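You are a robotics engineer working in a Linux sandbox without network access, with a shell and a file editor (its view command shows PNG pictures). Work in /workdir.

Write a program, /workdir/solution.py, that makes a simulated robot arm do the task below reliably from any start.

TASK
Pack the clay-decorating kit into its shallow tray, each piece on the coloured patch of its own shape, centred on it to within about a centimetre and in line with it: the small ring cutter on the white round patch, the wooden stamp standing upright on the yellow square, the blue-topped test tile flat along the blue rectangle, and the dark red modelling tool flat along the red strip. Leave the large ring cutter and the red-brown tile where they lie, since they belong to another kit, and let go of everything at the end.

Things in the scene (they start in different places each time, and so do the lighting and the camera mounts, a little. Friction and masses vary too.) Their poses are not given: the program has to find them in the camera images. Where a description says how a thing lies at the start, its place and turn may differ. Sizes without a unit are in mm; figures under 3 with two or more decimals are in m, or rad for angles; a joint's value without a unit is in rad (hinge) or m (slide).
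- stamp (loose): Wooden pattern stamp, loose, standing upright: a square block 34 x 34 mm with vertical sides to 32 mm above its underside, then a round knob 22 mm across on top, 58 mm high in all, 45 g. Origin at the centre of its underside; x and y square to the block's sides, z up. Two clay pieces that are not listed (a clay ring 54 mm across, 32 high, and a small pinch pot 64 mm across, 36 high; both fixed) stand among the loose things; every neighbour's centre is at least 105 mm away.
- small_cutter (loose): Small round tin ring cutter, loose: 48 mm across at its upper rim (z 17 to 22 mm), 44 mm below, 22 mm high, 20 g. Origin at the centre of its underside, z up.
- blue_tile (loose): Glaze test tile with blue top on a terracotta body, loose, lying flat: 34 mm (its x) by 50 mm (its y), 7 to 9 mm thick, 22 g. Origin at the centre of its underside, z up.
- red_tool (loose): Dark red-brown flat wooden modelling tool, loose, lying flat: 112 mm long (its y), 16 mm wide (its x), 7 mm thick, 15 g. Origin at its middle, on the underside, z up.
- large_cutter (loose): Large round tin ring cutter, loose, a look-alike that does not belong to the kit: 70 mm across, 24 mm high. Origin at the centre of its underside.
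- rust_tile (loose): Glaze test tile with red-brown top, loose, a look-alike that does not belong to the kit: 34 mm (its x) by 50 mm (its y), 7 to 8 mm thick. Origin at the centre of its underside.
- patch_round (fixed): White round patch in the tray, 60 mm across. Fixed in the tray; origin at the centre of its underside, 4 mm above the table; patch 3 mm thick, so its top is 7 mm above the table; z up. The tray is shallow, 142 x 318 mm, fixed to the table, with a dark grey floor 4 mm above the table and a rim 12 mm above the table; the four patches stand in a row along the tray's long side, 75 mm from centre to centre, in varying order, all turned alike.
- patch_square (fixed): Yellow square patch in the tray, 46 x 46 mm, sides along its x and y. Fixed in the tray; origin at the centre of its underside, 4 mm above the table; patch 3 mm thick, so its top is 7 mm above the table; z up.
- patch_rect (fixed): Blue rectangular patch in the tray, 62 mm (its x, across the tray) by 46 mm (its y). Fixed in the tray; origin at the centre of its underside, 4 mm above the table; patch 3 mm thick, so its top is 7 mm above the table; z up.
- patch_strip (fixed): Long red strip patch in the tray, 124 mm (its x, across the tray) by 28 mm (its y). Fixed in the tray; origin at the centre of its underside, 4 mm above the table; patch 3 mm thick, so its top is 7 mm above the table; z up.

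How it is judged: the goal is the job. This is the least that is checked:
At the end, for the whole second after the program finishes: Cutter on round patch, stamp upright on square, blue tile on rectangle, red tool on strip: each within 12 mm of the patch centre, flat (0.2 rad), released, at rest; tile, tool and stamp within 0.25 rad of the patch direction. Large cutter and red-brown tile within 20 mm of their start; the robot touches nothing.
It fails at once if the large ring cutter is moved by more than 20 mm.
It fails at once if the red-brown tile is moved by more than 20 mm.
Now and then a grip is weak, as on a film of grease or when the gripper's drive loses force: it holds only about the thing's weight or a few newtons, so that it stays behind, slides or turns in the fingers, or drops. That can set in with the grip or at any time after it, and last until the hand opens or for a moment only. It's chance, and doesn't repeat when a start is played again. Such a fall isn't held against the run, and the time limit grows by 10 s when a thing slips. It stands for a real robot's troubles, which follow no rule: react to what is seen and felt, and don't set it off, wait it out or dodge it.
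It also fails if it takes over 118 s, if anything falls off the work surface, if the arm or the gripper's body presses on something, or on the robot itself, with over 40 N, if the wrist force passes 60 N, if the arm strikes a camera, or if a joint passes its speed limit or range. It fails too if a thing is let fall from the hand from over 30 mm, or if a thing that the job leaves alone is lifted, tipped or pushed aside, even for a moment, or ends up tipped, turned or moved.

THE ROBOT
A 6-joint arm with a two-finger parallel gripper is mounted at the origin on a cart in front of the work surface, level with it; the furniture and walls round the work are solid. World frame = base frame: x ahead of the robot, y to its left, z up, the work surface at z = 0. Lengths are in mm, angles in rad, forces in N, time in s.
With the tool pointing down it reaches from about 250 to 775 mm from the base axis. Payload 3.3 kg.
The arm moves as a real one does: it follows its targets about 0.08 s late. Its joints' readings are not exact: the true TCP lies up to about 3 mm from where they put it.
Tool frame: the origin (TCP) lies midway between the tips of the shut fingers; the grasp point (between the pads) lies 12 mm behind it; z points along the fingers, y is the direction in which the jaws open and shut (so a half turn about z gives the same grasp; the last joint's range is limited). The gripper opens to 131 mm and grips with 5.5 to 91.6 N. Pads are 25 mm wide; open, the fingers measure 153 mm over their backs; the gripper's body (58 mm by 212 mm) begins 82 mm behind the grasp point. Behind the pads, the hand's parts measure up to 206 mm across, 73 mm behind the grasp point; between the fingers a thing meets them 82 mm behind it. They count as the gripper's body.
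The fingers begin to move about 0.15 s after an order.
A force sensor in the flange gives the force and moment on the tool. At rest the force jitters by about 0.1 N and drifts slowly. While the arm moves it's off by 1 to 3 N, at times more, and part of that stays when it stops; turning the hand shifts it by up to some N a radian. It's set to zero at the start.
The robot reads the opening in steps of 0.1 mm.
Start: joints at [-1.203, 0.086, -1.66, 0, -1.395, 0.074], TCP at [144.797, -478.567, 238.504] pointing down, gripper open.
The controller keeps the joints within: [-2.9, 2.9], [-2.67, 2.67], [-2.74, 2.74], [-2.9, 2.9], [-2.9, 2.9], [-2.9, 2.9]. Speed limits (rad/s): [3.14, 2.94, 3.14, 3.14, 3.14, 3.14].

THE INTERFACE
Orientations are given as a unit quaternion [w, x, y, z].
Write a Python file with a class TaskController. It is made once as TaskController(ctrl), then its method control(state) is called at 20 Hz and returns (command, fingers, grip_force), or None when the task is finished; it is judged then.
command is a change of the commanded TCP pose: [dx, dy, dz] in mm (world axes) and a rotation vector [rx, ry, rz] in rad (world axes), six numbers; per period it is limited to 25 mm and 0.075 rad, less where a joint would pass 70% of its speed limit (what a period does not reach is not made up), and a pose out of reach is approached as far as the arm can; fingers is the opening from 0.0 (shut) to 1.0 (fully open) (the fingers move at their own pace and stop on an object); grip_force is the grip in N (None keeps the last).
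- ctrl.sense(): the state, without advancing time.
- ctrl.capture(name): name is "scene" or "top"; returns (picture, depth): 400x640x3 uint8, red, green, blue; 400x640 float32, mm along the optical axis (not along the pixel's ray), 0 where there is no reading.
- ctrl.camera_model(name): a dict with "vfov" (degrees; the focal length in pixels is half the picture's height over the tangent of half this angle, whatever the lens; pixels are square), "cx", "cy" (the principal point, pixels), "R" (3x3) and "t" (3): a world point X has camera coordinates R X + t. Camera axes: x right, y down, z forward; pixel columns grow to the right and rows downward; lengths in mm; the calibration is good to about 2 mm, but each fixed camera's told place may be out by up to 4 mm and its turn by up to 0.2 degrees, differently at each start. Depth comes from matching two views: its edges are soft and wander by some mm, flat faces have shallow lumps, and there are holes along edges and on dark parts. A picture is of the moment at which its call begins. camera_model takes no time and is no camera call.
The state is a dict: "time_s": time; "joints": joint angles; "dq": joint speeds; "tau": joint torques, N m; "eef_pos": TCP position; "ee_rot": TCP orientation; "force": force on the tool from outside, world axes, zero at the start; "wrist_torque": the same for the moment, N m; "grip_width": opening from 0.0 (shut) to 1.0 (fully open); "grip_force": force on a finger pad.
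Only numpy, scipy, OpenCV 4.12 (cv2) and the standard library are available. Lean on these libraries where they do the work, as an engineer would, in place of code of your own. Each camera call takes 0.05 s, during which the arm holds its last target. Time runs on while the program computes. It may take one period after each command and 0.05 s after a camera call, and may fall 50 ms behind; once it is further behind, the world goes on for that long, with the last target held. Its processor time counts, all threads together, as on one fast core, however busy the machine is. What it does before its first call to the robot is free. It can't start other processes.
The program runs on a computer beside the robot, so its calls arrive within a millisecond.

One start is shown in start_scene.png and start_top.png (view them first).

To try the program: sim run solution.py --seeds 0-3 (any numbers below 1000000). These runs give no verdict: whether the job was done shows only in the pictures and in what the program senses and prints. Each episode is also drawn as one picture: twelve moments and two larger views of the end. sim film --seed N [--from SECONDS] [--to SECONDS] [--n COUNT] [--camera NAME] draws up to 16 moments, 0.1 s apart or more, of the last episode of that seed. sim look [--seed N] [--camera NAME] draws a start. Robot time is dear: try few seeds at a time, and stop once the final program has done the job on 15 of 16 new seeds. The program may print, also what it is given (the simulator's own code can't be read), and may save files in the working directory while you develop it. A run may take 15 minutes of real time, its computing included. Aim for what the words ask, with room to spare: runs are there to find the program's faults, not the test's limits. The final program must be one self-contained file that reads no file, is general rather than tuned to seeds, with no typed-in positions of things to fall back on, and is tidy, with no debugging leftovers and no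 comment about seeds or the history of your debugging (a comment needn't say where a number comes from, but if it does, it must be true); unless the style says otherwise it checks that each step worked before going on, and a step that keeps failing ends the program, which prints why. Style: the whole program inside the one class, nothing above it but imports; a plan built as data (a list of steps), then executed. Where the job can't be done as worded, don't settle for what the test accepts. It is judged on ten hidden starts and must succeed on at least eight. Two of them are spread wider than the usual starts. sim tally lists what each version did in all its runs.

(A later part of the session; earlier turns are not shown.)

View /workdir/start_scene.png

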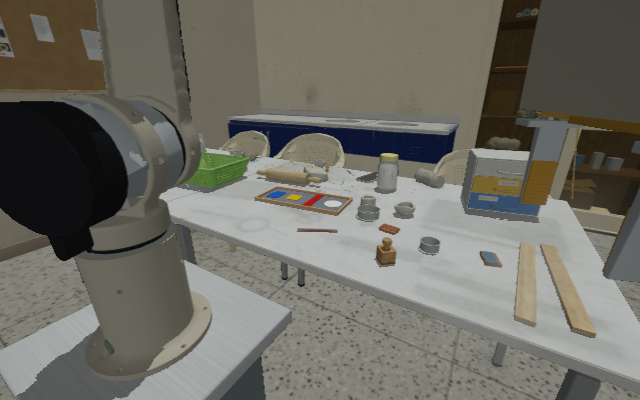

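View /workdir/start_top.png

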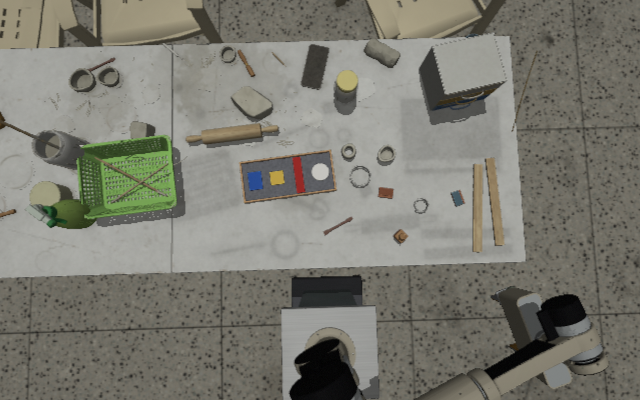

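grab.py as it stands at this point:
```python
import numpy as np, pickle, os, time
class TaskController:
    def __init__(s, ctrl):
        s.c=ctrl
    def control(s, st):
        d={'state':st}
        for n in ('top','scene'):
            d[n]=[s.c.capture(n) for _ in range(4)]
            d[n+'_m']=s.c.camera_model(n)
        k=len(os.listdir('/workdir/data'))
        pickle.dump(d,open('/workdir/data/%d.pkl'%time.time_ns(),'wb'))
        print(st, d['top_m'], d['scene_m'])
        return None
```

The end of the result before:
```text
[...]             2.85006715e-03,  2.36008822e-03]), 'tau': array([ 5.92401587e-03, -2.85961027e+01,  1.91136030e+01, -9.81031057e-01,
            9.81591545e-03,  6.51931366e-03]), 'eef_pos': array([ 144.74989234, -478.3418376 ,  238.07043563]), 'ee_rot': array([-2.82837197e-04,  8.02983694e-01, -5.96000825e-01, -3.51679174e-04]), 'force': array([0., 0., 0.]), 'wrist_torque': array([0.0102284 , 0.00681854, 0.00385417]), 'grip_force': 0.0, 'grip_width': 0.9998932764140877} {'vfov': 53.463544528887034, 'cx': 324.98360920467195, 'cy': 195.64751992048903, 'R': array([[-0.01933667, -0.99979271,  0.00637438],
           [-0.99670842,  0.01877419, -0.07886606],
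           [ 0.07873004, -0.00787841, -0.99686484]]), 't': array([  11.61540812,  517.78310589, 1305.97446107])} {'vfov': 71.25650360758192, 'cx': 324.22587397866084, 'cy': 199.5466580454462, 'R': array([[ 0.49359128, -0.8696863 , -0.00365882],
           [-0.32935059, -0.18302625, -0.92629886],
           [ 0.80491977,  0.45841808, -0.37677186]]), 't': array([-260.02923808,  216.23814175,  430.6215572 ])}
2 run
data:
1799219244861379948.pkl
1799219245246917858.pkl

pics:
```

```bash
cd /workdir; sed -i '/print(st/d' grab.py; sim run grab.py --seeds 2-11 | tail -3; cat > v.py <<'E'
import numpy as np, pickle, glob, cv2
F=sorted(glob.glob('data/*.pkl'))
def ortho(img,m,z=0,x=(200,800),y=(-550,450),s=1.0):
    f=200/np.tan(np.radians(m['vfov'])/2)
    X,Y=np.meshgrid(np.arange(x[1],x[0],-s),np.arange(y[1],y[0],-s),indexing='ij')
    P=np.stack([X,Y,X*0+z],-1)@m['R'].T+m['t']
    return cv2.remap(img,(f*P[...,0]/P[...,2]+m['cx']).astype('f4'),(f*P[...,1]/P[...,2]+m['cy']).astype('f4'),cv2.INTER_CUBIC)
def pts(d,m):
    f=200/np.tan(np.radians(m['vfov'])/2)
    v,u=np.mgrid[:400,:640]
    P=np.stack([(u-m['cx'])/f*d,(v-m['cy'])/f*d,d],-1)
    return (P-m['t'])@m['R']
if __name__=='__main__':
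    o=[]
    for f in F:
        d=pickle.load(open(f,'rb'))
        o.append(ortho(d['top'][0][0],d['top_m'],s=1.5))
    cv2.imwrite('a.png',np.vstack([np.hstack(o[i:i+3]) for i in range(0,12,3)])[...,::-1])
    d=pickle.load(open(F[0],'rb'))
    rows=[]
    for n in('top','scene'):
        m=d[n+'_m']; im,dp=d[n][0]
        z=pts(dp,m)[...,2]
        zc=cv2.applyColorMap(np.clip((z+10)*4,0,255).astype('u1'),cv2.COLORMAP_TURBO); zc[dp==0]=0
        sl=(slice(130,270),slice(230,490)) if n=='top' else (slice(160,300),slice(250,510))
        rows.append(np.hstack([cv2.resize(a[sl],None,fx=4,fy=4,interpolation=cv2.INTER_NEAREST) for a in(im[...,::-1],zc)]))
        print(np.std([a[0].astype(float) for a in d[n]],0).mean(), np.median(np.std([a[1].astype(float) for a in d[n]],0)[sl]), -m['R'].T@m['t'])
    cv2.imwrite('b.png',np.vstack(rows))
E
python3 v.py
```

View /workdir/a.png

View /workdir/b.png

```text
seed 11: ran (1.7 s)
  peaks (forces smoothed over 0.04 s; joint_speed as a share of its limit): {'wrist_N': 0.05, 'joint_speed': 0.0}
10 run
0.35285195631401667 2.3643618190764606 [ 411.23418641   23.62660221 1345.53725823]
0.315775548505809 1.6992216907299906 [-162.35535177 -401.7719599   357.01126249]
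```

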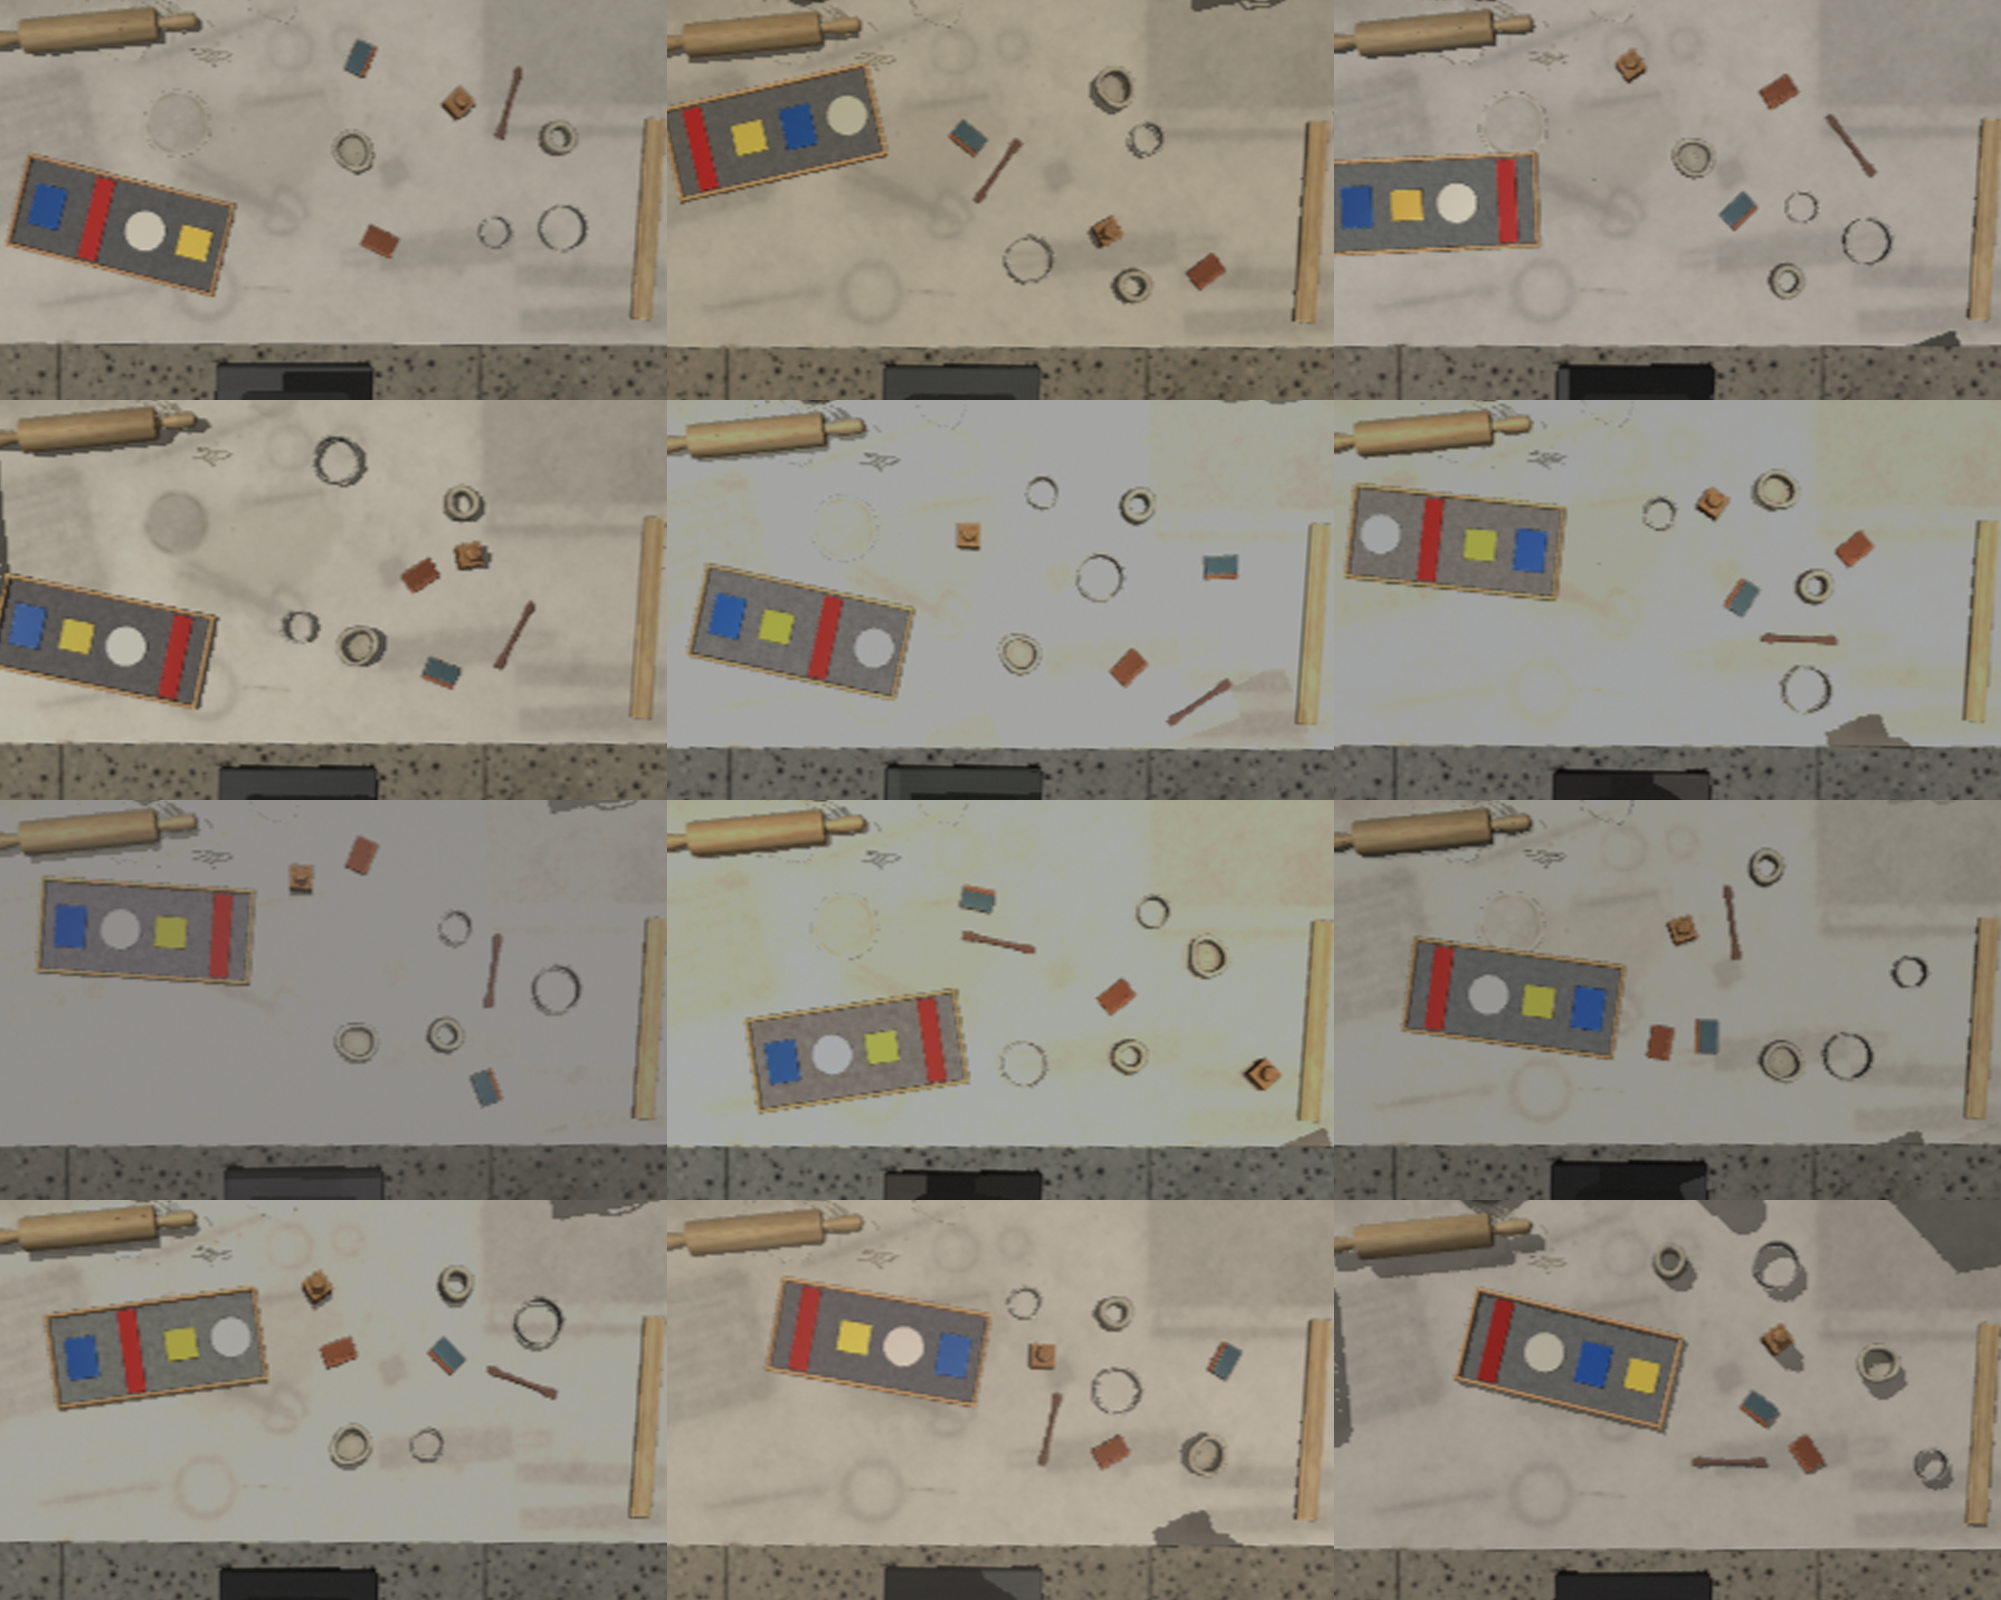

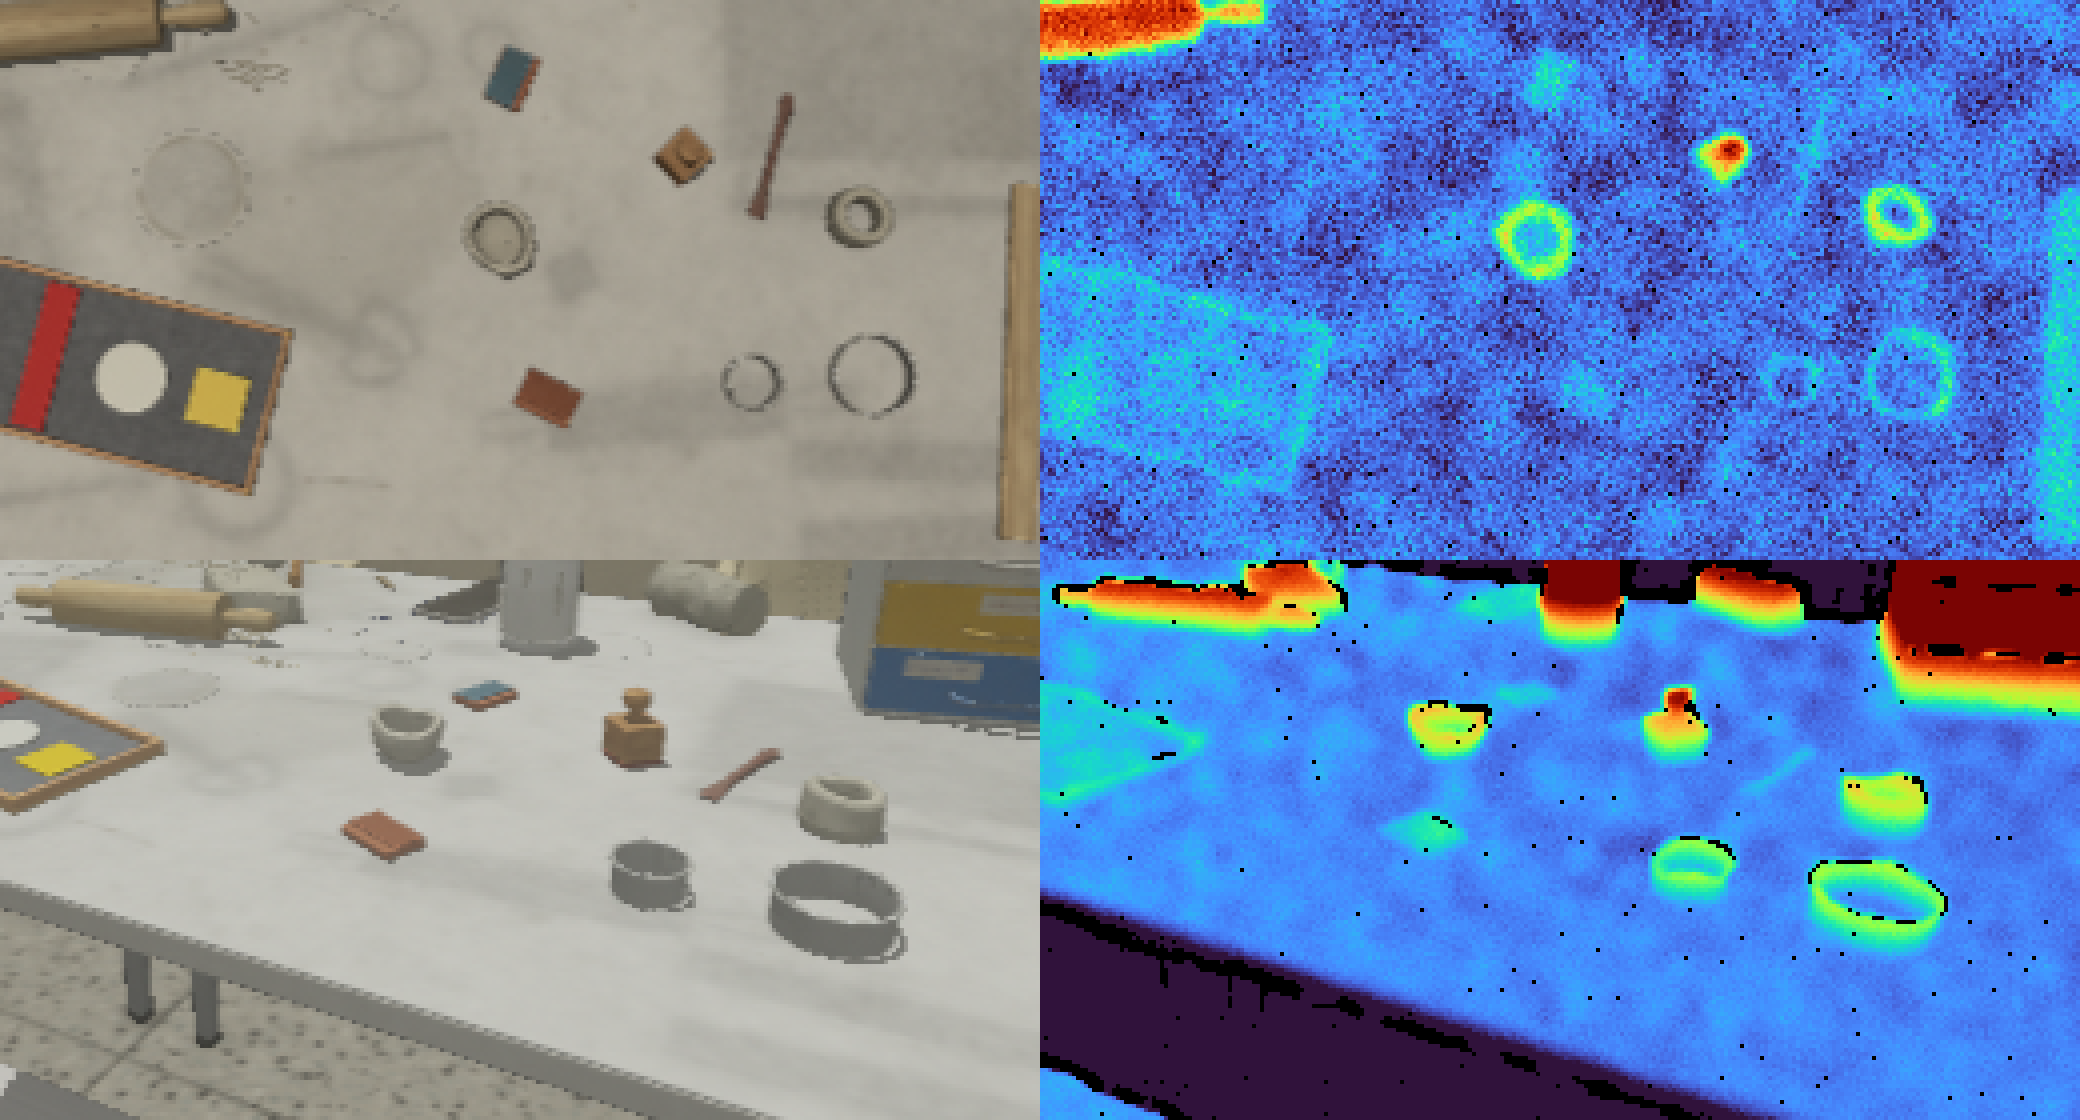

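```bash
cd /workdir; cat > v2.py <<'E'
from v import *
o=[]
for i,f in enumerate(F):
    d=pickle.load(open(f,'rb'))
    im=ortho(d['top'][0][0],d['top_m'],z=15,x=(200,900),y=(-600,650),s=1.25)
    out=[]
    for n in('top','scene'):
        D=np.array([a[1] for a in d[n]]); dp=D.sum(0)/np.maximum((D>0).sum(0),1)
        P=pts(dp,d[n+'_m'])[dp>0]
        Q=P[(P[:,0]>300)&(P[:,0]<750)&(abs(P[:,1])<450)&(abs(P[:,2])<15)]
        A=np.c_[Q[:,0]-500,Q[:,1],np.ones(len(Q))];k=np.ones(len(Q),bool)
        for _ in range(5):
            c=np.linalg.lstsq(A[k],Q[k,2],rcond=None)[0];r=Q[:,2]-A@c;k=abs(r)<2*r[k].std()+.5
        out+=[np.degrees(c[:2]).round(2),c[2].round(1),r[k].std().round(1)]
        if n=='top':
            B=P[(P[:,0]>350)&(P[:,0]<750)&(P[:,1]>400)&(P[:,1]<700)&(P[:,2]>50)]
            out+=['basket',B[:,1].min().round(),np.percentile(B[:,2],98).round()]
    print(i,*out)
    P[:,2]-=(np.c_[P[:,0]-500,P[:,1],np.ones(len(P))]@c)
    for p in P[(P[:,2]>9)&(P[:,0]>200)&(P[:,0]<900)&(P[:,1]>-600)&(P[:,1]<650)]:
        r,cc=int((900-p[0])/1.25),int((650-p[1])/1.25)
        im[r:r+2,cc:cc+2]=(0,255,0) if p[2]<17 else (255,0,255) if p[2]<40 else (0,255,255)
    o.append(im)
cv2.imwrite('a.png',np.vstack([np.hstack(o[i:i+2]) for i in (1,3,10)])[...,::-1])
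E
python3 v2.py
```

View /workdir/a.png

```text
0 [-0.01  0.08] -1.2 2.1 basket 402.0 79.0 [-0.15  0.21] 1.8 1.0
1 [0.11 0.19] -1.8 2.1 basket 400.0 77.0 [0.02 0.12] -0.9 1.0
2 [-0.09 -0.1 ] -5.4 2.2 basket 485.0 70.0 [ 0.18 -0.15] -1.3 1.1
3 [0.07 0.13] -0.2 2.2 basket 488.0 80.0 [0.13 0.19] 0.0 1.1
4 [-0.14  0.08] -8.4 2.1 basket 491.0 69.0 [-0.07 -0.02] 1.7 1.0
5 [0.07 0.09] 1.5 2.3 basket 486.0 80.0 [ 0.02 -0.04] -0.4 1.0
6 [0.19 0.  ] 3.2 2.2 basket 401.0 80.0 [ 0.05 -0.01] 3.7 1.0
7 [-0.1   0.08] 2.6 2.1 basket 483.0 81.0 [ 0.18 -0.04] 1.5 1.1
8 [0.17 0.08] 0.2 2.1 basket 403.0 80.0 [-0.01  0.09] -2.6 1.1
9 [0.13 0.04] -0.5 2.1 basket 487.0 77.0 [0.11 0.18] 2.0 1.0
10 [0.01 0.2 ] 2.6 2.1 basket 401.0 82.0 [0.1  0.08] 3.7 1.1
11 [-0.06 -0.03] -4.4 2.1 basket 487.0 74.0 [-0.09 -0.03] -1.1 1.0
```

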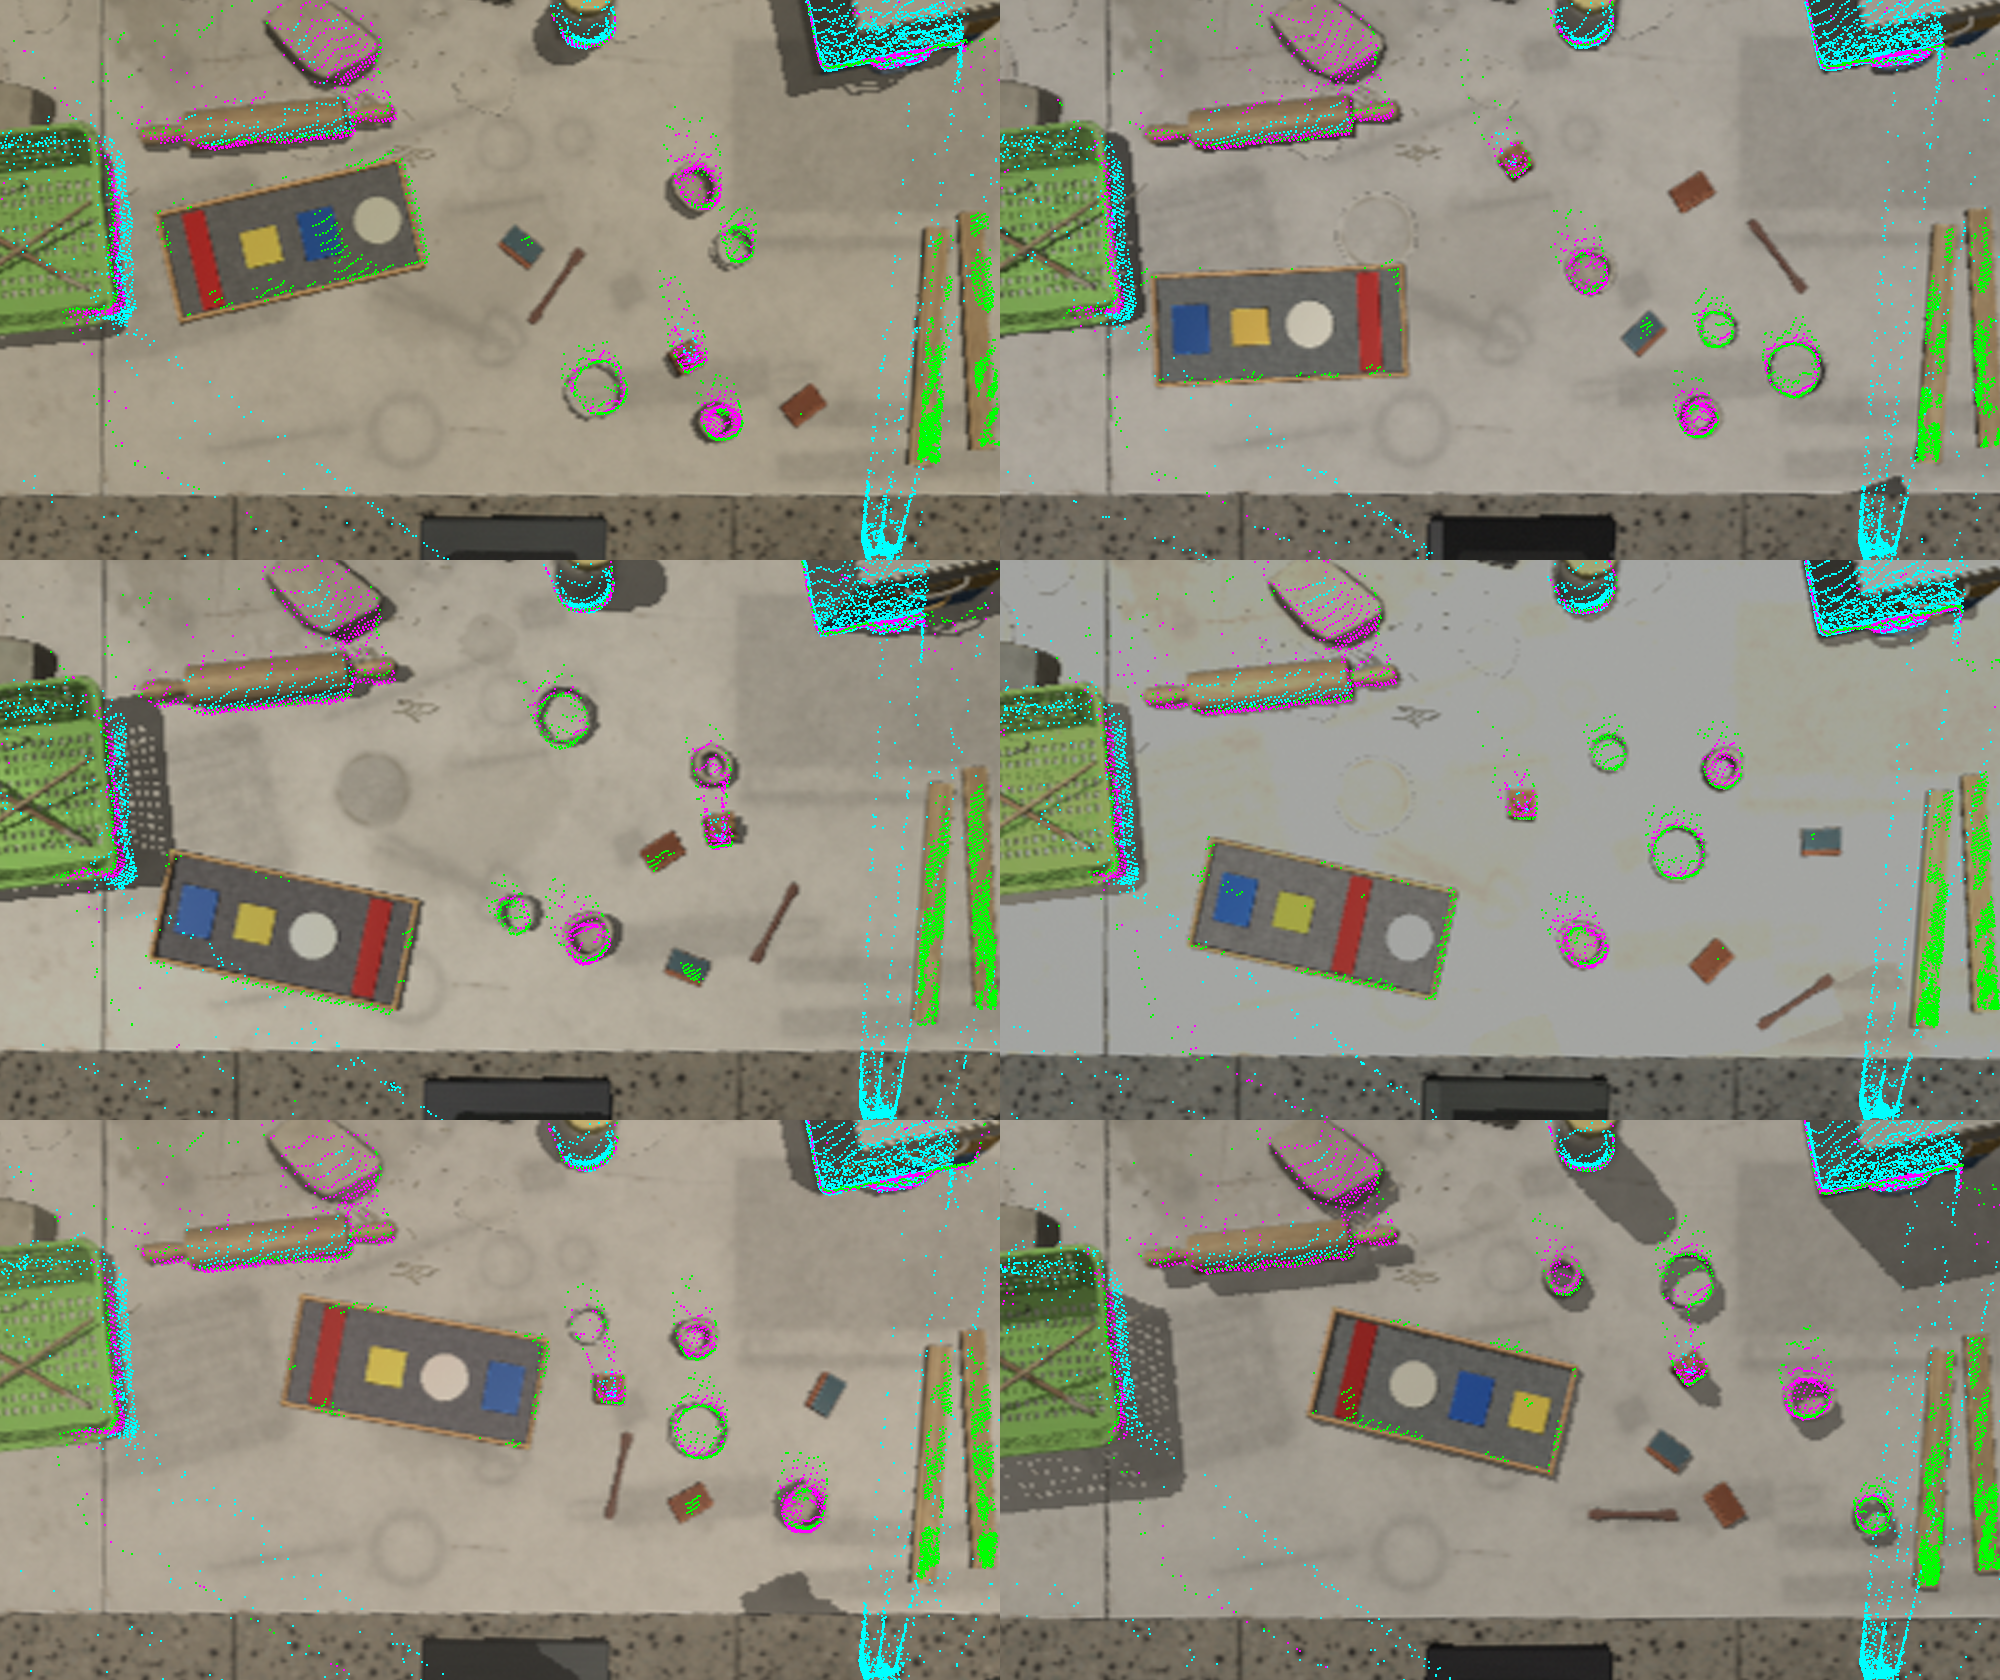

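```bash
cd /workdir; cat > v3.py <<'E'
from v import *
from scipy.spatial.transform import Rotation as Ro
def level(d,n):
    m=dict(d[n+'_m'])
    D=np.array([a[1] for a in d[n]]); dp=D.sum(0)/np.maximum((D>0).sum(0),1)
    P=pts(dp,m)[dp>0]
    Q=P[(P[:,0]>290)&(P[:,0]<950)&(abs(P[:,1])<600)&(abs(P[:,2])<15)]
    A=np.c_[Q[:,0]-500,Q[:,1],np.ones(len(Q))];k=np.ones(len(Q),bool)
    for _ in range(6):
        c=np.linalg.lstsq(A[k],Q[k,2],rcond=None)[0];r=Q[:,2]-A@c;k=abs(r)<2*r[k].std()+.5
    C=-m['R'].T@m['t']
    W=Ro.from_rotvec([-c[1],c[0],0]).as_matrix()
    m['R']=m['R']@W.T; m['t']=-m['R']@C
    return m,c
for mode in (0,1):
    ref=None;S=[]
    for f in F:
        d=pickle.load(open(f,'rb'))
        m=level(d,'top')[0] if mode else d['top_m']
        row=[]
        ims=[cv2.cvtColor(ortho(d['top'][0][0],m,z=z,x=x,y=y),cv2.COLOR_RGB2LAB)[...,2].astype('f4') for z,x,y in((20,(690,800),(130,490)),(10,(280,650),(-620,-470)))]
        ref=ref or ims
        for a,b in zip(ref,ims):
            r=cv2.matchTemplate(b,a[15:-15,15:-15],cv2.TM_CCOEFF_NORMED); row+=list(cv2.minMaxLoc(r)[3])
        S.append(row)
    S=np.array(S);print((S-S.mean(0)).round().T,S.std(0))
E
python3 v3.py
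cat > probe.py <<'E'
import numpy as np, cv2
from scipy.spatial.transform import Rotation as Ro
class TaskController:
    def __init__(s, ctrl):
        s.c=ctrl; s.st=ctrl.sense(); s.p=s.st['eef_pos'].copy(); s.g=s.run(); s.f=1.0
    def control(s, st):
        s.st=st
        return next(s.g,None)
    def log(s,t):
        st=s.st;print(t,round(st['time_s'],2),s.p.round(1),st['eef_pos'].round(2),st['force'].round(1),round(st['grip_width']*131,1),round(st['grip_force'],1))
    def mv(s,p,n,log=False):
        p0=s.p.copy()
        for i in range(1,n+1):
            u=i/n;q=p0+(np.array(p)-p0)*(3*u*u-2*u**3);d=q-s.p;s.p=q
            yield np.r_[d,0,0,0],s.f,20
            if log and i%3==0:s.log('mv')
    def w(s,n,log=False):
        for i in range(n):
            yield np.zeros(6),s.f,20
            if log:s.log('w')
    def run(s):
        yield from s.mv([330,-330,200],25,True)
        yield from s.w(6,True)
        im=[s.c.capture('scene')[0]]
        s.f=.3
        yield from s.w(22,True)
        im.append(s.c.capture('scene')[0])
        s.f=0
        yield from s.mv([330,50,100],30)
        yield from s.mv([330,50,8],20,True)
        yield from s.w(4,True)
        f0=s.st['force'][2]
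        for i in range(30):
            s.p[2]-=.6
            yield np.array([0,0,-.6,0,0,0]),0,20
            s.log('d')
            if s.st['force'][2]-f0>5:break
        yield from s.w(6,True)
        im.append(s.c.capture('scene')[0])
        yield from s.mv([330,50,100],15)
        cv2.imwrite('/workdir/b.png',np.vstack([cv2.resize(a[50:300,200:],None,fx=2.5,fy=2.5) for a in im])[...,::-1])
E
sim run probe.py --seeds 1
```

View /workdir/b.png

```text
[[ 0. -5.  3. -2.  1.  1.  0.  1. -1. -1. -1.  1.]
 [-3.  3.  1. -4.  5.  2. -0.  2. -1. -6. -0.  5.]
 [ 0. -5.  5. -1. -3. -1.  3.  1.  0. -1. -3.  1.]
 [-2.  2. -1. -4.  6.  1. -2.  1. -3. -5.  0.  5.]] [1.92028644 3.27448045 2.59272486 3.23608131]
[[ 0. -2. -0.  0. -0.  2. -2.  2.  0. -2.  2. -0.]
 [-4.  2. -1. -2.  1.  1.  2. -1.  3. -5.  0.  2.]
 [ 1. -2.  1.  2. -3. -1.  1.  2.  1. -2.  2. -1.]
 [-2.  2. -2. -1.  3.  1.  1. -0.  1. -3.  1.  3.]] [1.38443731 2.40947205 1.70579079 1.88561808]
seed 1: ran (8.7 s)
  peaks (forces smoothed over 0.04 s; joint_speed as a share of its limit): {'wrist_N': 47.83, 'joint_speed': 0.34}
  printed:
    mv 0.15 [ 152.1 -472.4  236.6] [ 146.31 -477.39  238.07] [-1.5 -0.4  0.5] 131.0 0.0
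    mv 0.3 [ 171.6 -456.8  232.5] [ 160.44 -465.79  235.03] [-0.9 -0.5  0.4] 131.0 0.0
    mv 0.45 [ 199.5 -434.5  226.8] [ 185.11 -445.64  230.16] [-1.2 -0.3  0.4] 131.0 0.0
    mv 0.6 [ 231.8 -408.6  220.2] [ 215.88 -420.98  224.06] [-0.2  0.4 -0. ] 131.0 0.0
    mv 0.75 [ 264.8 -382.2  213.4] [ 249.04 -394.33  217.36] [ 0.4  0.9 -2.3] 131.0 0.0
    mv 0.9 [ 294.6 -358.4  207.3] [ 280.83 -368.82  210.91] [ 0.2  0.7 -0.4] 131.0 0.0
    mv 1.05 [ 317.3 -340.2  202.6] [ 307.62 -347.7   207.43] [-0.5  0.2  1. ] 131.0 0.0
    mv 1.2 [ 329.1 -330.7  200.2] [ 325.38 -333.81  204.59] [ 0.7  0.9 -0.2] 131.0 0.0
    w 1.3 [ 330. -330.  200.] [ 329.99 -330.04  202.42] [0.5 0.6 0.7] 131.0 0.0
    w 1.35 [ 330. -330.  200.] [ 330.27 -329.77  201.73] [ 0.2 -0.1  0.2] 131.0 0.0
    w 1.4 [ 330. -330.  200.] [ 330.25 -329.78  201.32] [-0.1 -0.2  0.4] 131.0 0.0
    w 1.45 [ 330. -330.  200.] [ 330.27 -329.77  201.09] [0.2 0.2 0.1] 131.0 0.0
    w 1.5 [ 330. -330.  200.] [ 330.29 -329.8   200.94] [-0.1 -0.3  0.2] 131.0 0.0
    w 1.55 [ 330. -330.  200.] [ 330.29 -329.81  200.82] [ 0.2 -0.1  0.5] 131.0 0.0
    w 1.65 [ 330. -330.  200.] [ 330.29 -329.82  200.63] [-0.   0.3  0.4] 131.0 0.0
    w 1.7 [ 330. -330.  200.] [ 330.3  -329.82  200.56] [-0.   0.   0.3] 131.0 0.0
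    w 1.75 [ 330. -330.  200.] [ 330.31 -329.83  200.51] [-0.   0.   0.4] 131.0 0.0
    w 1.8 [ 330. -330.  200.] [ 330.31 -329.81  200.45] [-0.1 -0.1  0.6] 126.0 0.0
    w 1.85 [ 330. -330.  200.] [ 330.31 -329.82  200.44] [-0.   0.1  0.6] 116.5 0.0
    w 1.9 [ 330. -330.  200.] [ 330.31 -329.83  200.41] [ 0.2 -0.   0.3] 105.7 0.0
    w 1.95 [ 330. -330.  200.] [ 330.31 -329.83  200.39] [0.  0.1 0.3] 94.2 0.0
    w 2.0 [ 330. -330.  200.] [ 330.33 -329.84  200.4 ] [-0.  -0.1  0.4] 82.7 0.0
    w 2.05 [ 330. -330.  200.] [ 330.32 -329.83  200.38] [0.  0.2 0.5] 71.1 0.0
    w 2.1 [ 330. -330.  200.] [ 330.32 -329.83  200.37] [0.  0.  0.8] 59.4 0.0
    w 2.15 [ 330. -330.  200.] [ 330.33 -329.83  200.37] [-0.2  0.   0.3] 47.9 0.0
    w 2.2 [ 330. -330.  200.] [ 330.32 -329.83  200.35] [-0.  -0.1  0.4] 42.3 0.0
    w 2.25 [ 330. -330.  200.] [ 330.32 -329.83  200.36] [-0.1 -0.1  0.4] 40.4 0.0
    w 2.3 [ 330. -330.  200.] [ 330.31 -329.83  200.36] [0.2 0.1 0.2] 39.6 0.0
    w 2.35 [ 330. -330.  200.] [ 330.32 -329.85  200.37] [-0.  -0.1  0.3] 39.4 0.0
    w 2.4 [ 330. -330.  200.] [ 330.31 -329.85  200.36] [-0.1  0.   0.6] 39.4 0.0
    w 2.45 [ 330. -330.  200.] [ 330.23 -329.93  200.36] [-0.1  0.1  0.4] 39.3 0.0
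    w 2.5 [ 330. -330.  200.] [ 330.16 -330.    200.36] [-0.1  0.1  0.3] 39.3 0.0
    w 2.55 [ 330. -330.  200.] [ 330.1  -330.06  200.36] [-0.2  0.1  0.2] 39.3 0.0
    w 2.6 [ 330. -330.  200.] [ 330.06 -330.09  200.35] [-0.2  0.1 -0. ] 39.3 0.0
    w 2.65 [ 330. -330.  200.] [ 330.02 -330.12  200.36] [-0.2  0.3  0.3] 39.3 0.0
    w 2.7 [ 330. -330.  200.] [ 330.02 -330.14  200.37] [-0.3  0.3  0.3] 39.3 0.0
    mv 4.4 [330.   50.   94.4] [330.46  49.62  99.21] [-0.2  0.1  1.3] 0.5 0.0
    mv 4.55 [330.   50.   80.1] [330.97  49.75  88.83] [1.3 0.5 1.5] 0.5 0.0
    mv 4.7 [330.   50.   60.9] [330.08  49.52  70.48] [ 0.7 -0.9 -0.5] 0.5 0.0
    mv 4.85 [330.   50.   40.4] [329.76  49.42  49.93] [0.8 0.2 0.6] 0.5 0.0
    mv 5.0 [330.   50.   22.4] [329.36  49.32  30.08] [-0.7 -0.5  0.6] 0.5 0.0
    mv 5.15 [330.   50.   10.6] [328.95  49.21  14.67] [ 0.2 -0.1  0.2] 0.5 0.0
    w 5.3 [330.  50.   8.] [329.09  49.25   7.86] [-0.1 -0.  -0.3] 0.5 0.0
    w 5.35 [330.  50.   8.] [329.28  49.29   7.72] [0.1 0.1 0.4] 0.5 0.0
    w 5.4 [330.  50.   8.] [329.31  49.3    7.71] [0.1 0.  0.4] 0.5 0.0
    w 5.45 [330.  50.   8.] [329.33  49.3    7.72] [-0.1  0.1  0.2] 0.5 0.0
    d 5.5 [330.   50.    7.4] [329.33  49.31   7.71] [-0.2 -0.1  0.4] 0.5 0.0
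    d 5.55 [330.   50.    6.8] [329.71  49.41   7.71] [0.2 0.1 0.4] 0.5 0.0
    d 5.6 [330.   50.    6.2] [330.34  49.57   7.71] [-0.4  0.5  0. ] 0.5 0.0
    d 5.65 [330.   50.    5.6] [330.9   49.72   7.63] [-0.2  0.2 -0.1] 0.5 0.0
    d 5.7 [330.  50.   5.] [331.21  49.8    7.3 ] [-0.   0.1  0.3] 0.5 0.0
    d 5.75 [330.   50.    4.4] [331.18  49.87   6.66] [0.1 0.7 0.2] 0.5 0.0
    d 5.8 [330.   50.    3.8] [330.91  49.87   5.84] [0.1 0.  0.2] 0.5 0.0
    d 5.85 [330.   50.    3.2] [330.6   49.84   4.99] [-0.1  0.1  0.1] 0.5 0.0
    d 5.9 [330.   50.    2.6] [330.36  49.82   4.18] [-0.3  0.5  0.1] 0.5 0.0
    d 5.95 [330.  50.   2.] [330.23  49.81   3.45] [-0.5  0.5 -0.1] 0.5 0.0
    d 6.0 [330.   50.    1.4] [330.15  49.81   2.77] [-0.9 -0.3  0.4] 0.5 0.0
    d 6.05 [330.   50.    0.8] [330.14  49.82   2.13] [0.2 0.1 0.5] 0.5 0.0
    d 6.1 [3.3e+02 5.0e+01 2.0e-01] [330.1   49.81   1.49] [-0.1  0.4  0.5] 0.5 0.0
    d 6.15 [330.   50.   -0.4] [330.11  49.81   0.89] [-0.   0.4  0.1] 0.5 0.0
    d 6.2 [330.  50.  -1.] [3.3008e+02 4.9820e+01 2.7000e-01] [-0.3  0.6  0.4] 0.5 0.0
    d 6.25 [330.   50.   -1.6] [330.08  49.81  -0.34] [-0.2  0.6  0.5] 0.5 0.0
    d 6.3 [330.   50.   -2.2] [330.07  49.81  -0.81] [-4.9  0.8 25.2] 0.5 12.6
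    w 6.35 [330.   50.   -2.2] [330.08  49.8   -0.87] [-6.7  2.2 47.3] 0.5 23.7
    w 6.4 [330.   50.   -2.2] [330.06  49.79  -0.88] [-6.8  2.2 47.6] 0.5 23.7
    w 6.45 [330.   50.   -2.2] [330.09  49.8   -0.86] [-6.8  2.2 47.5] 0.5 23.7
    w 6.5 [330.   50.   -2.2] [330.07  49.79  -0.88] [-6.8  2.3 47.5] 0.5 23.7
    w 6.55 [330.   50.   -2.2] [330.06  49.8   -0.88] [-6.7  2.4 47.4] 0.5 23.7
    w 6.6 [330.   50.   -2.2] [330.07  49.79  -0.87] [-6.6  2.5 47.4] 0.5 23.7
seed 1 drawn, picture: /workdir/pics/film_13_1.png
1 run
```

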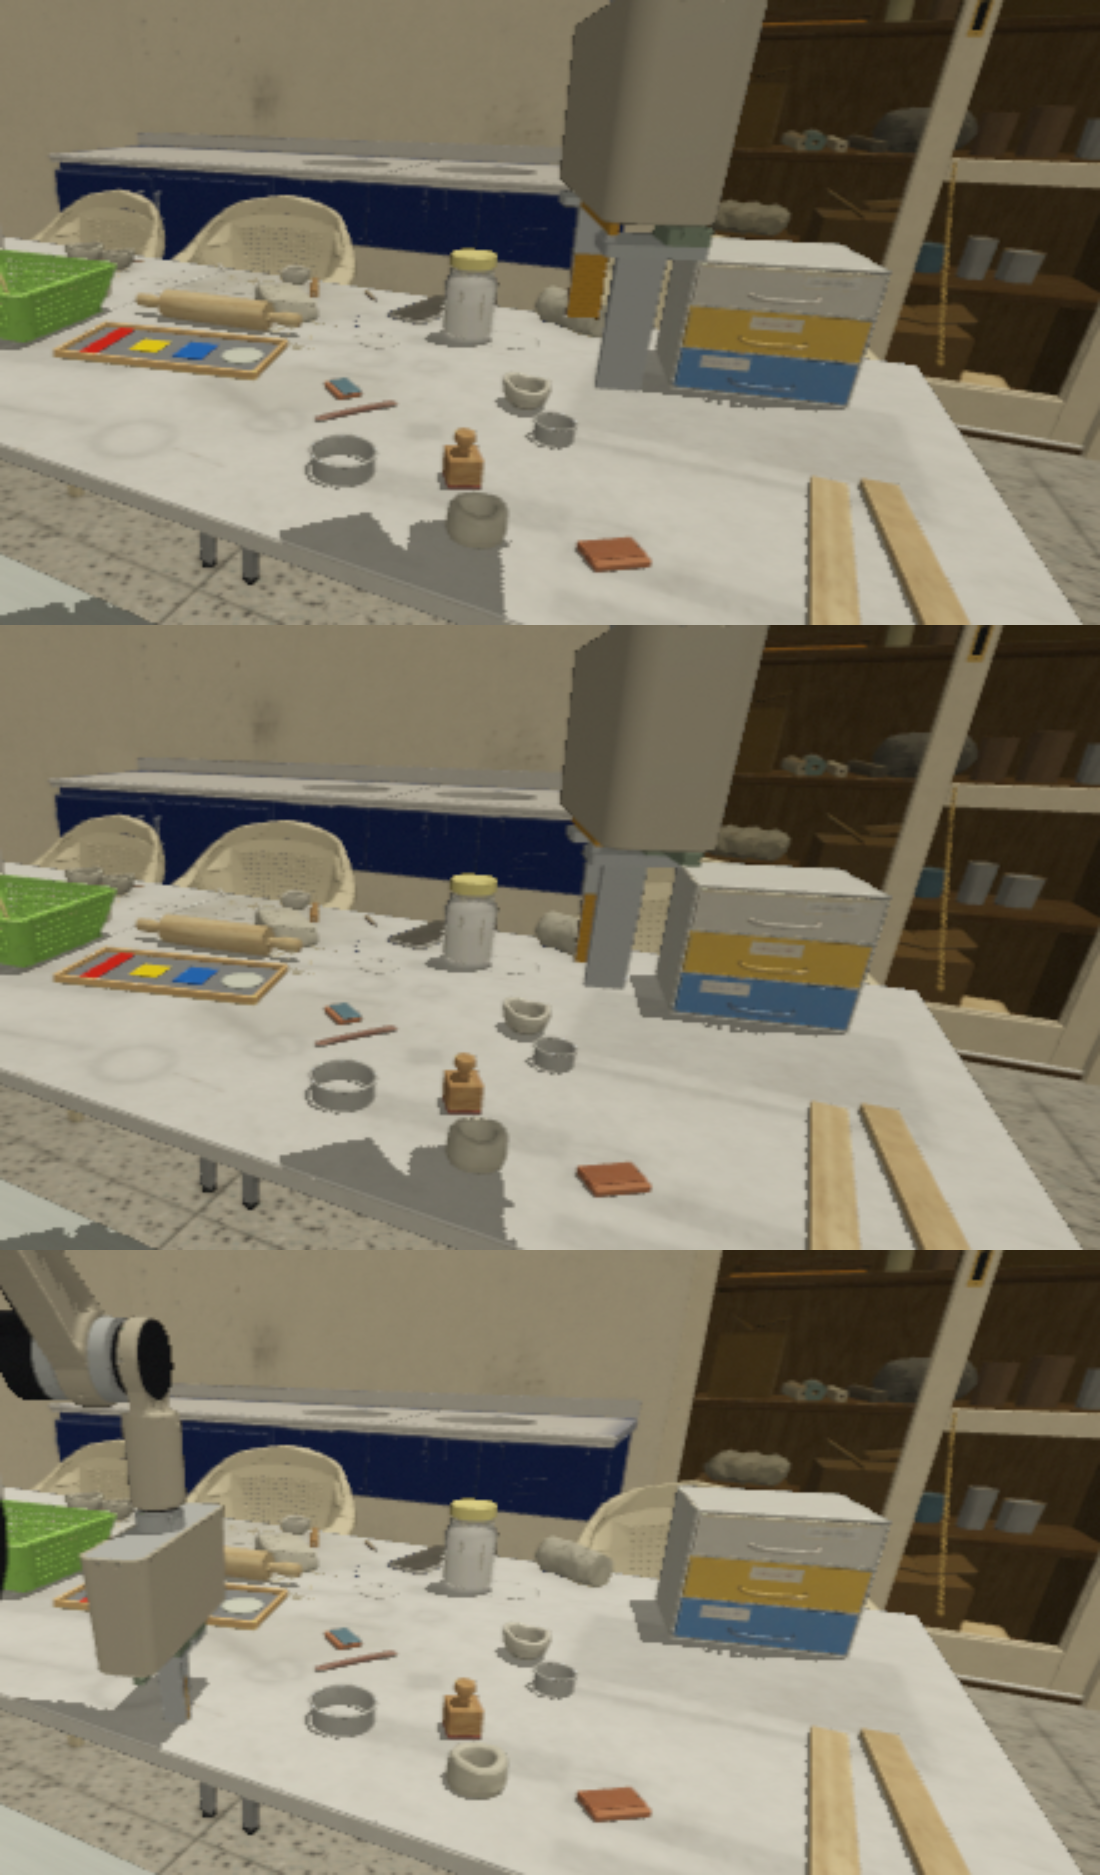

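```bash
cd /workdir; cat > v4.py <<'E'
from v import *
# hand-picked pixels of the first contact sheet: tile, rust, tool, stamp, blue, red, yellow, white, floor
S={0:[(358,58),(380,241),(502,133),(448,103),(47,207),(97,218),(193,243),(145,231),(120,265)],
1:[(968,136),(1205,271),(980,197),(1098,228),(797,127),(700,150),(749,137),(846,115),(780,160)],
3:[(442,671),(420,575),(500,663),(462,562),(26,626),(177,656),(76,636),(125,646),(90,670)],
4:[(1220,564),(1128,667),(1175,718),(968,544),(727,616),(826,636),(776,627),(873,648),(790,660)],
6:[(485,1088),(361,855),(489,1000),(300,886),(70,926),(221,935),(170,932),(120,929),(140,960)],
7:[(977,902),(1116,996),(968,937),(1254,1073),(782,1061),(932,1040),(882,1047),(832,1054),(860,1080)],
10:[(1226,1362),(1110,1451),(1044,1458),(1034,1362),(953,1356),(804,1328),(854,1337),(903,1346),(870,1370)],
11:[(1760,1407),(1806,1454),(1760,1462),(1770,1340),(1593,1363),(1496,1338),(1641,1376),(1544,1352),(1570,1390)]}
o=[ortho(pickle.load(open(f,'rb'))['top'][0][0],pickle.load(open(f,'rb'))['top_m'],s=1.5) for f in F]
A=np.vstack([np.hstack(o[i:i+3]) for i in range(0,12,3)]).astype(float)
for j,n in enumerate('tile rust tool stamp blue red yellow white floor'.split()):
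    s=''
    for k,v in S.items():
        t=np.median(o[k].reshape(-1,3),0);x,y=v[j];c=np.log((A[y-1:y+2,x-1:x+2].mean((0,1))+8)/(t+8))
        s+=' | %5.2f %5.2f %5.2f'%(c[0]-c[1],c[1]-c[2],c.mean())
    print('%-7s'%n,s)
E
python3 v4.py
```

```text
tile     | -0.24 -0.11 -0.59 | -0.25 -0.12 -0.57 | -0.24 -0.13 -0.65 | -0.21 -0.08 -0.54 | -0.18 -0.07 -0.45 | -0.17 -0.09 -0.49 | -0.23 -0.10 -0.52 | -0.25 -0.12 -0.59
rust     |  0.42  0.23 -0.69 |  0.42  0.19 -0.67 |  0.43  0.21 -0.76 |  0.48  0.25 -0.64 |  0.36  0.17 -0.51 |  0.52  0.24 -0.63 |  0.36  0.16 -0.53 |  0.43  0.23 -0.69
tool     |  0.23  0.06 -0.64 |  0.25  0.07 -0.63 |  0.25  0.07 -0.67 |  0.29  0.11 -0.56 |  0.20  0.08 -0.49 |  0.36  0.11 -0.58 |  0.18  0.05 -0.50 |  0.23  0.08 -0.63
stamp    |  0.25  0.28 -0.45 |  0.25  0.27 -0.40 |  0.25  0.29 -0.48 |  0.26  0.32 -0.36 |  0.22  0.21 -0.56 |  0.31  0.28 -0.33 |  0.22  0.23 -0.33 |  0.25  0.29 -0.44
blue     | -0.53 -0.59 -0.63 | -0.63 -0.62 -0.66 | -0.38 -0.52 -0.44 | -0.54 -0.56 -0.58 | -0.32 -0.51 -0.52 | -0.43 -0.53 -0.59 | -0.37 -0.48 -0.43 | -0.62 -0.66 -0.62
red      |  1.10  0.00 -0.70 |  1.21 -0.04 -0.78 |  1.05 -0.01 -0.75 |  1.03  0.05 -0.75 |  0.77  0.04 -0.56 |  0.95  0.03 -0.69 |  0.88  0.01 -0.63 |  1.17 -0.02 -0.85
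yellow   |  0.11  0.68 -0.08 |  0.06  0.69 -0.13 |  0.05  0.66 -0.14 | -0.00  0.76 -0.25 |  0.00  0.61 -0.20 | -0.01  0.62 -0.21 |  0.05  0.63 -0.06 |  0.08  0.75 -0.11
white    | -0.01  0.02  0.19 | -0.03  0.04  0.10 | -0.04 -0.02  0.15 |  0.00 -0.04  0.01 | -0.00 -0.01  0.00 | -0.01 -0.11  0.04 |  0.01 -0.01  0.18 | -0.02  0.03  0.14
floor    | -0.02 -0.05 -0.50 | -0.02 -0.05 -0.49 | -0.01 -0.06 -0.50 |  0.03 -0.02 -0.38 |  0.03 -0.04 -0.33 |  0.06 -0.04 -0.34 | -0.01 -0.07 -0.42 | -0.04 -0.04 -0.37
```

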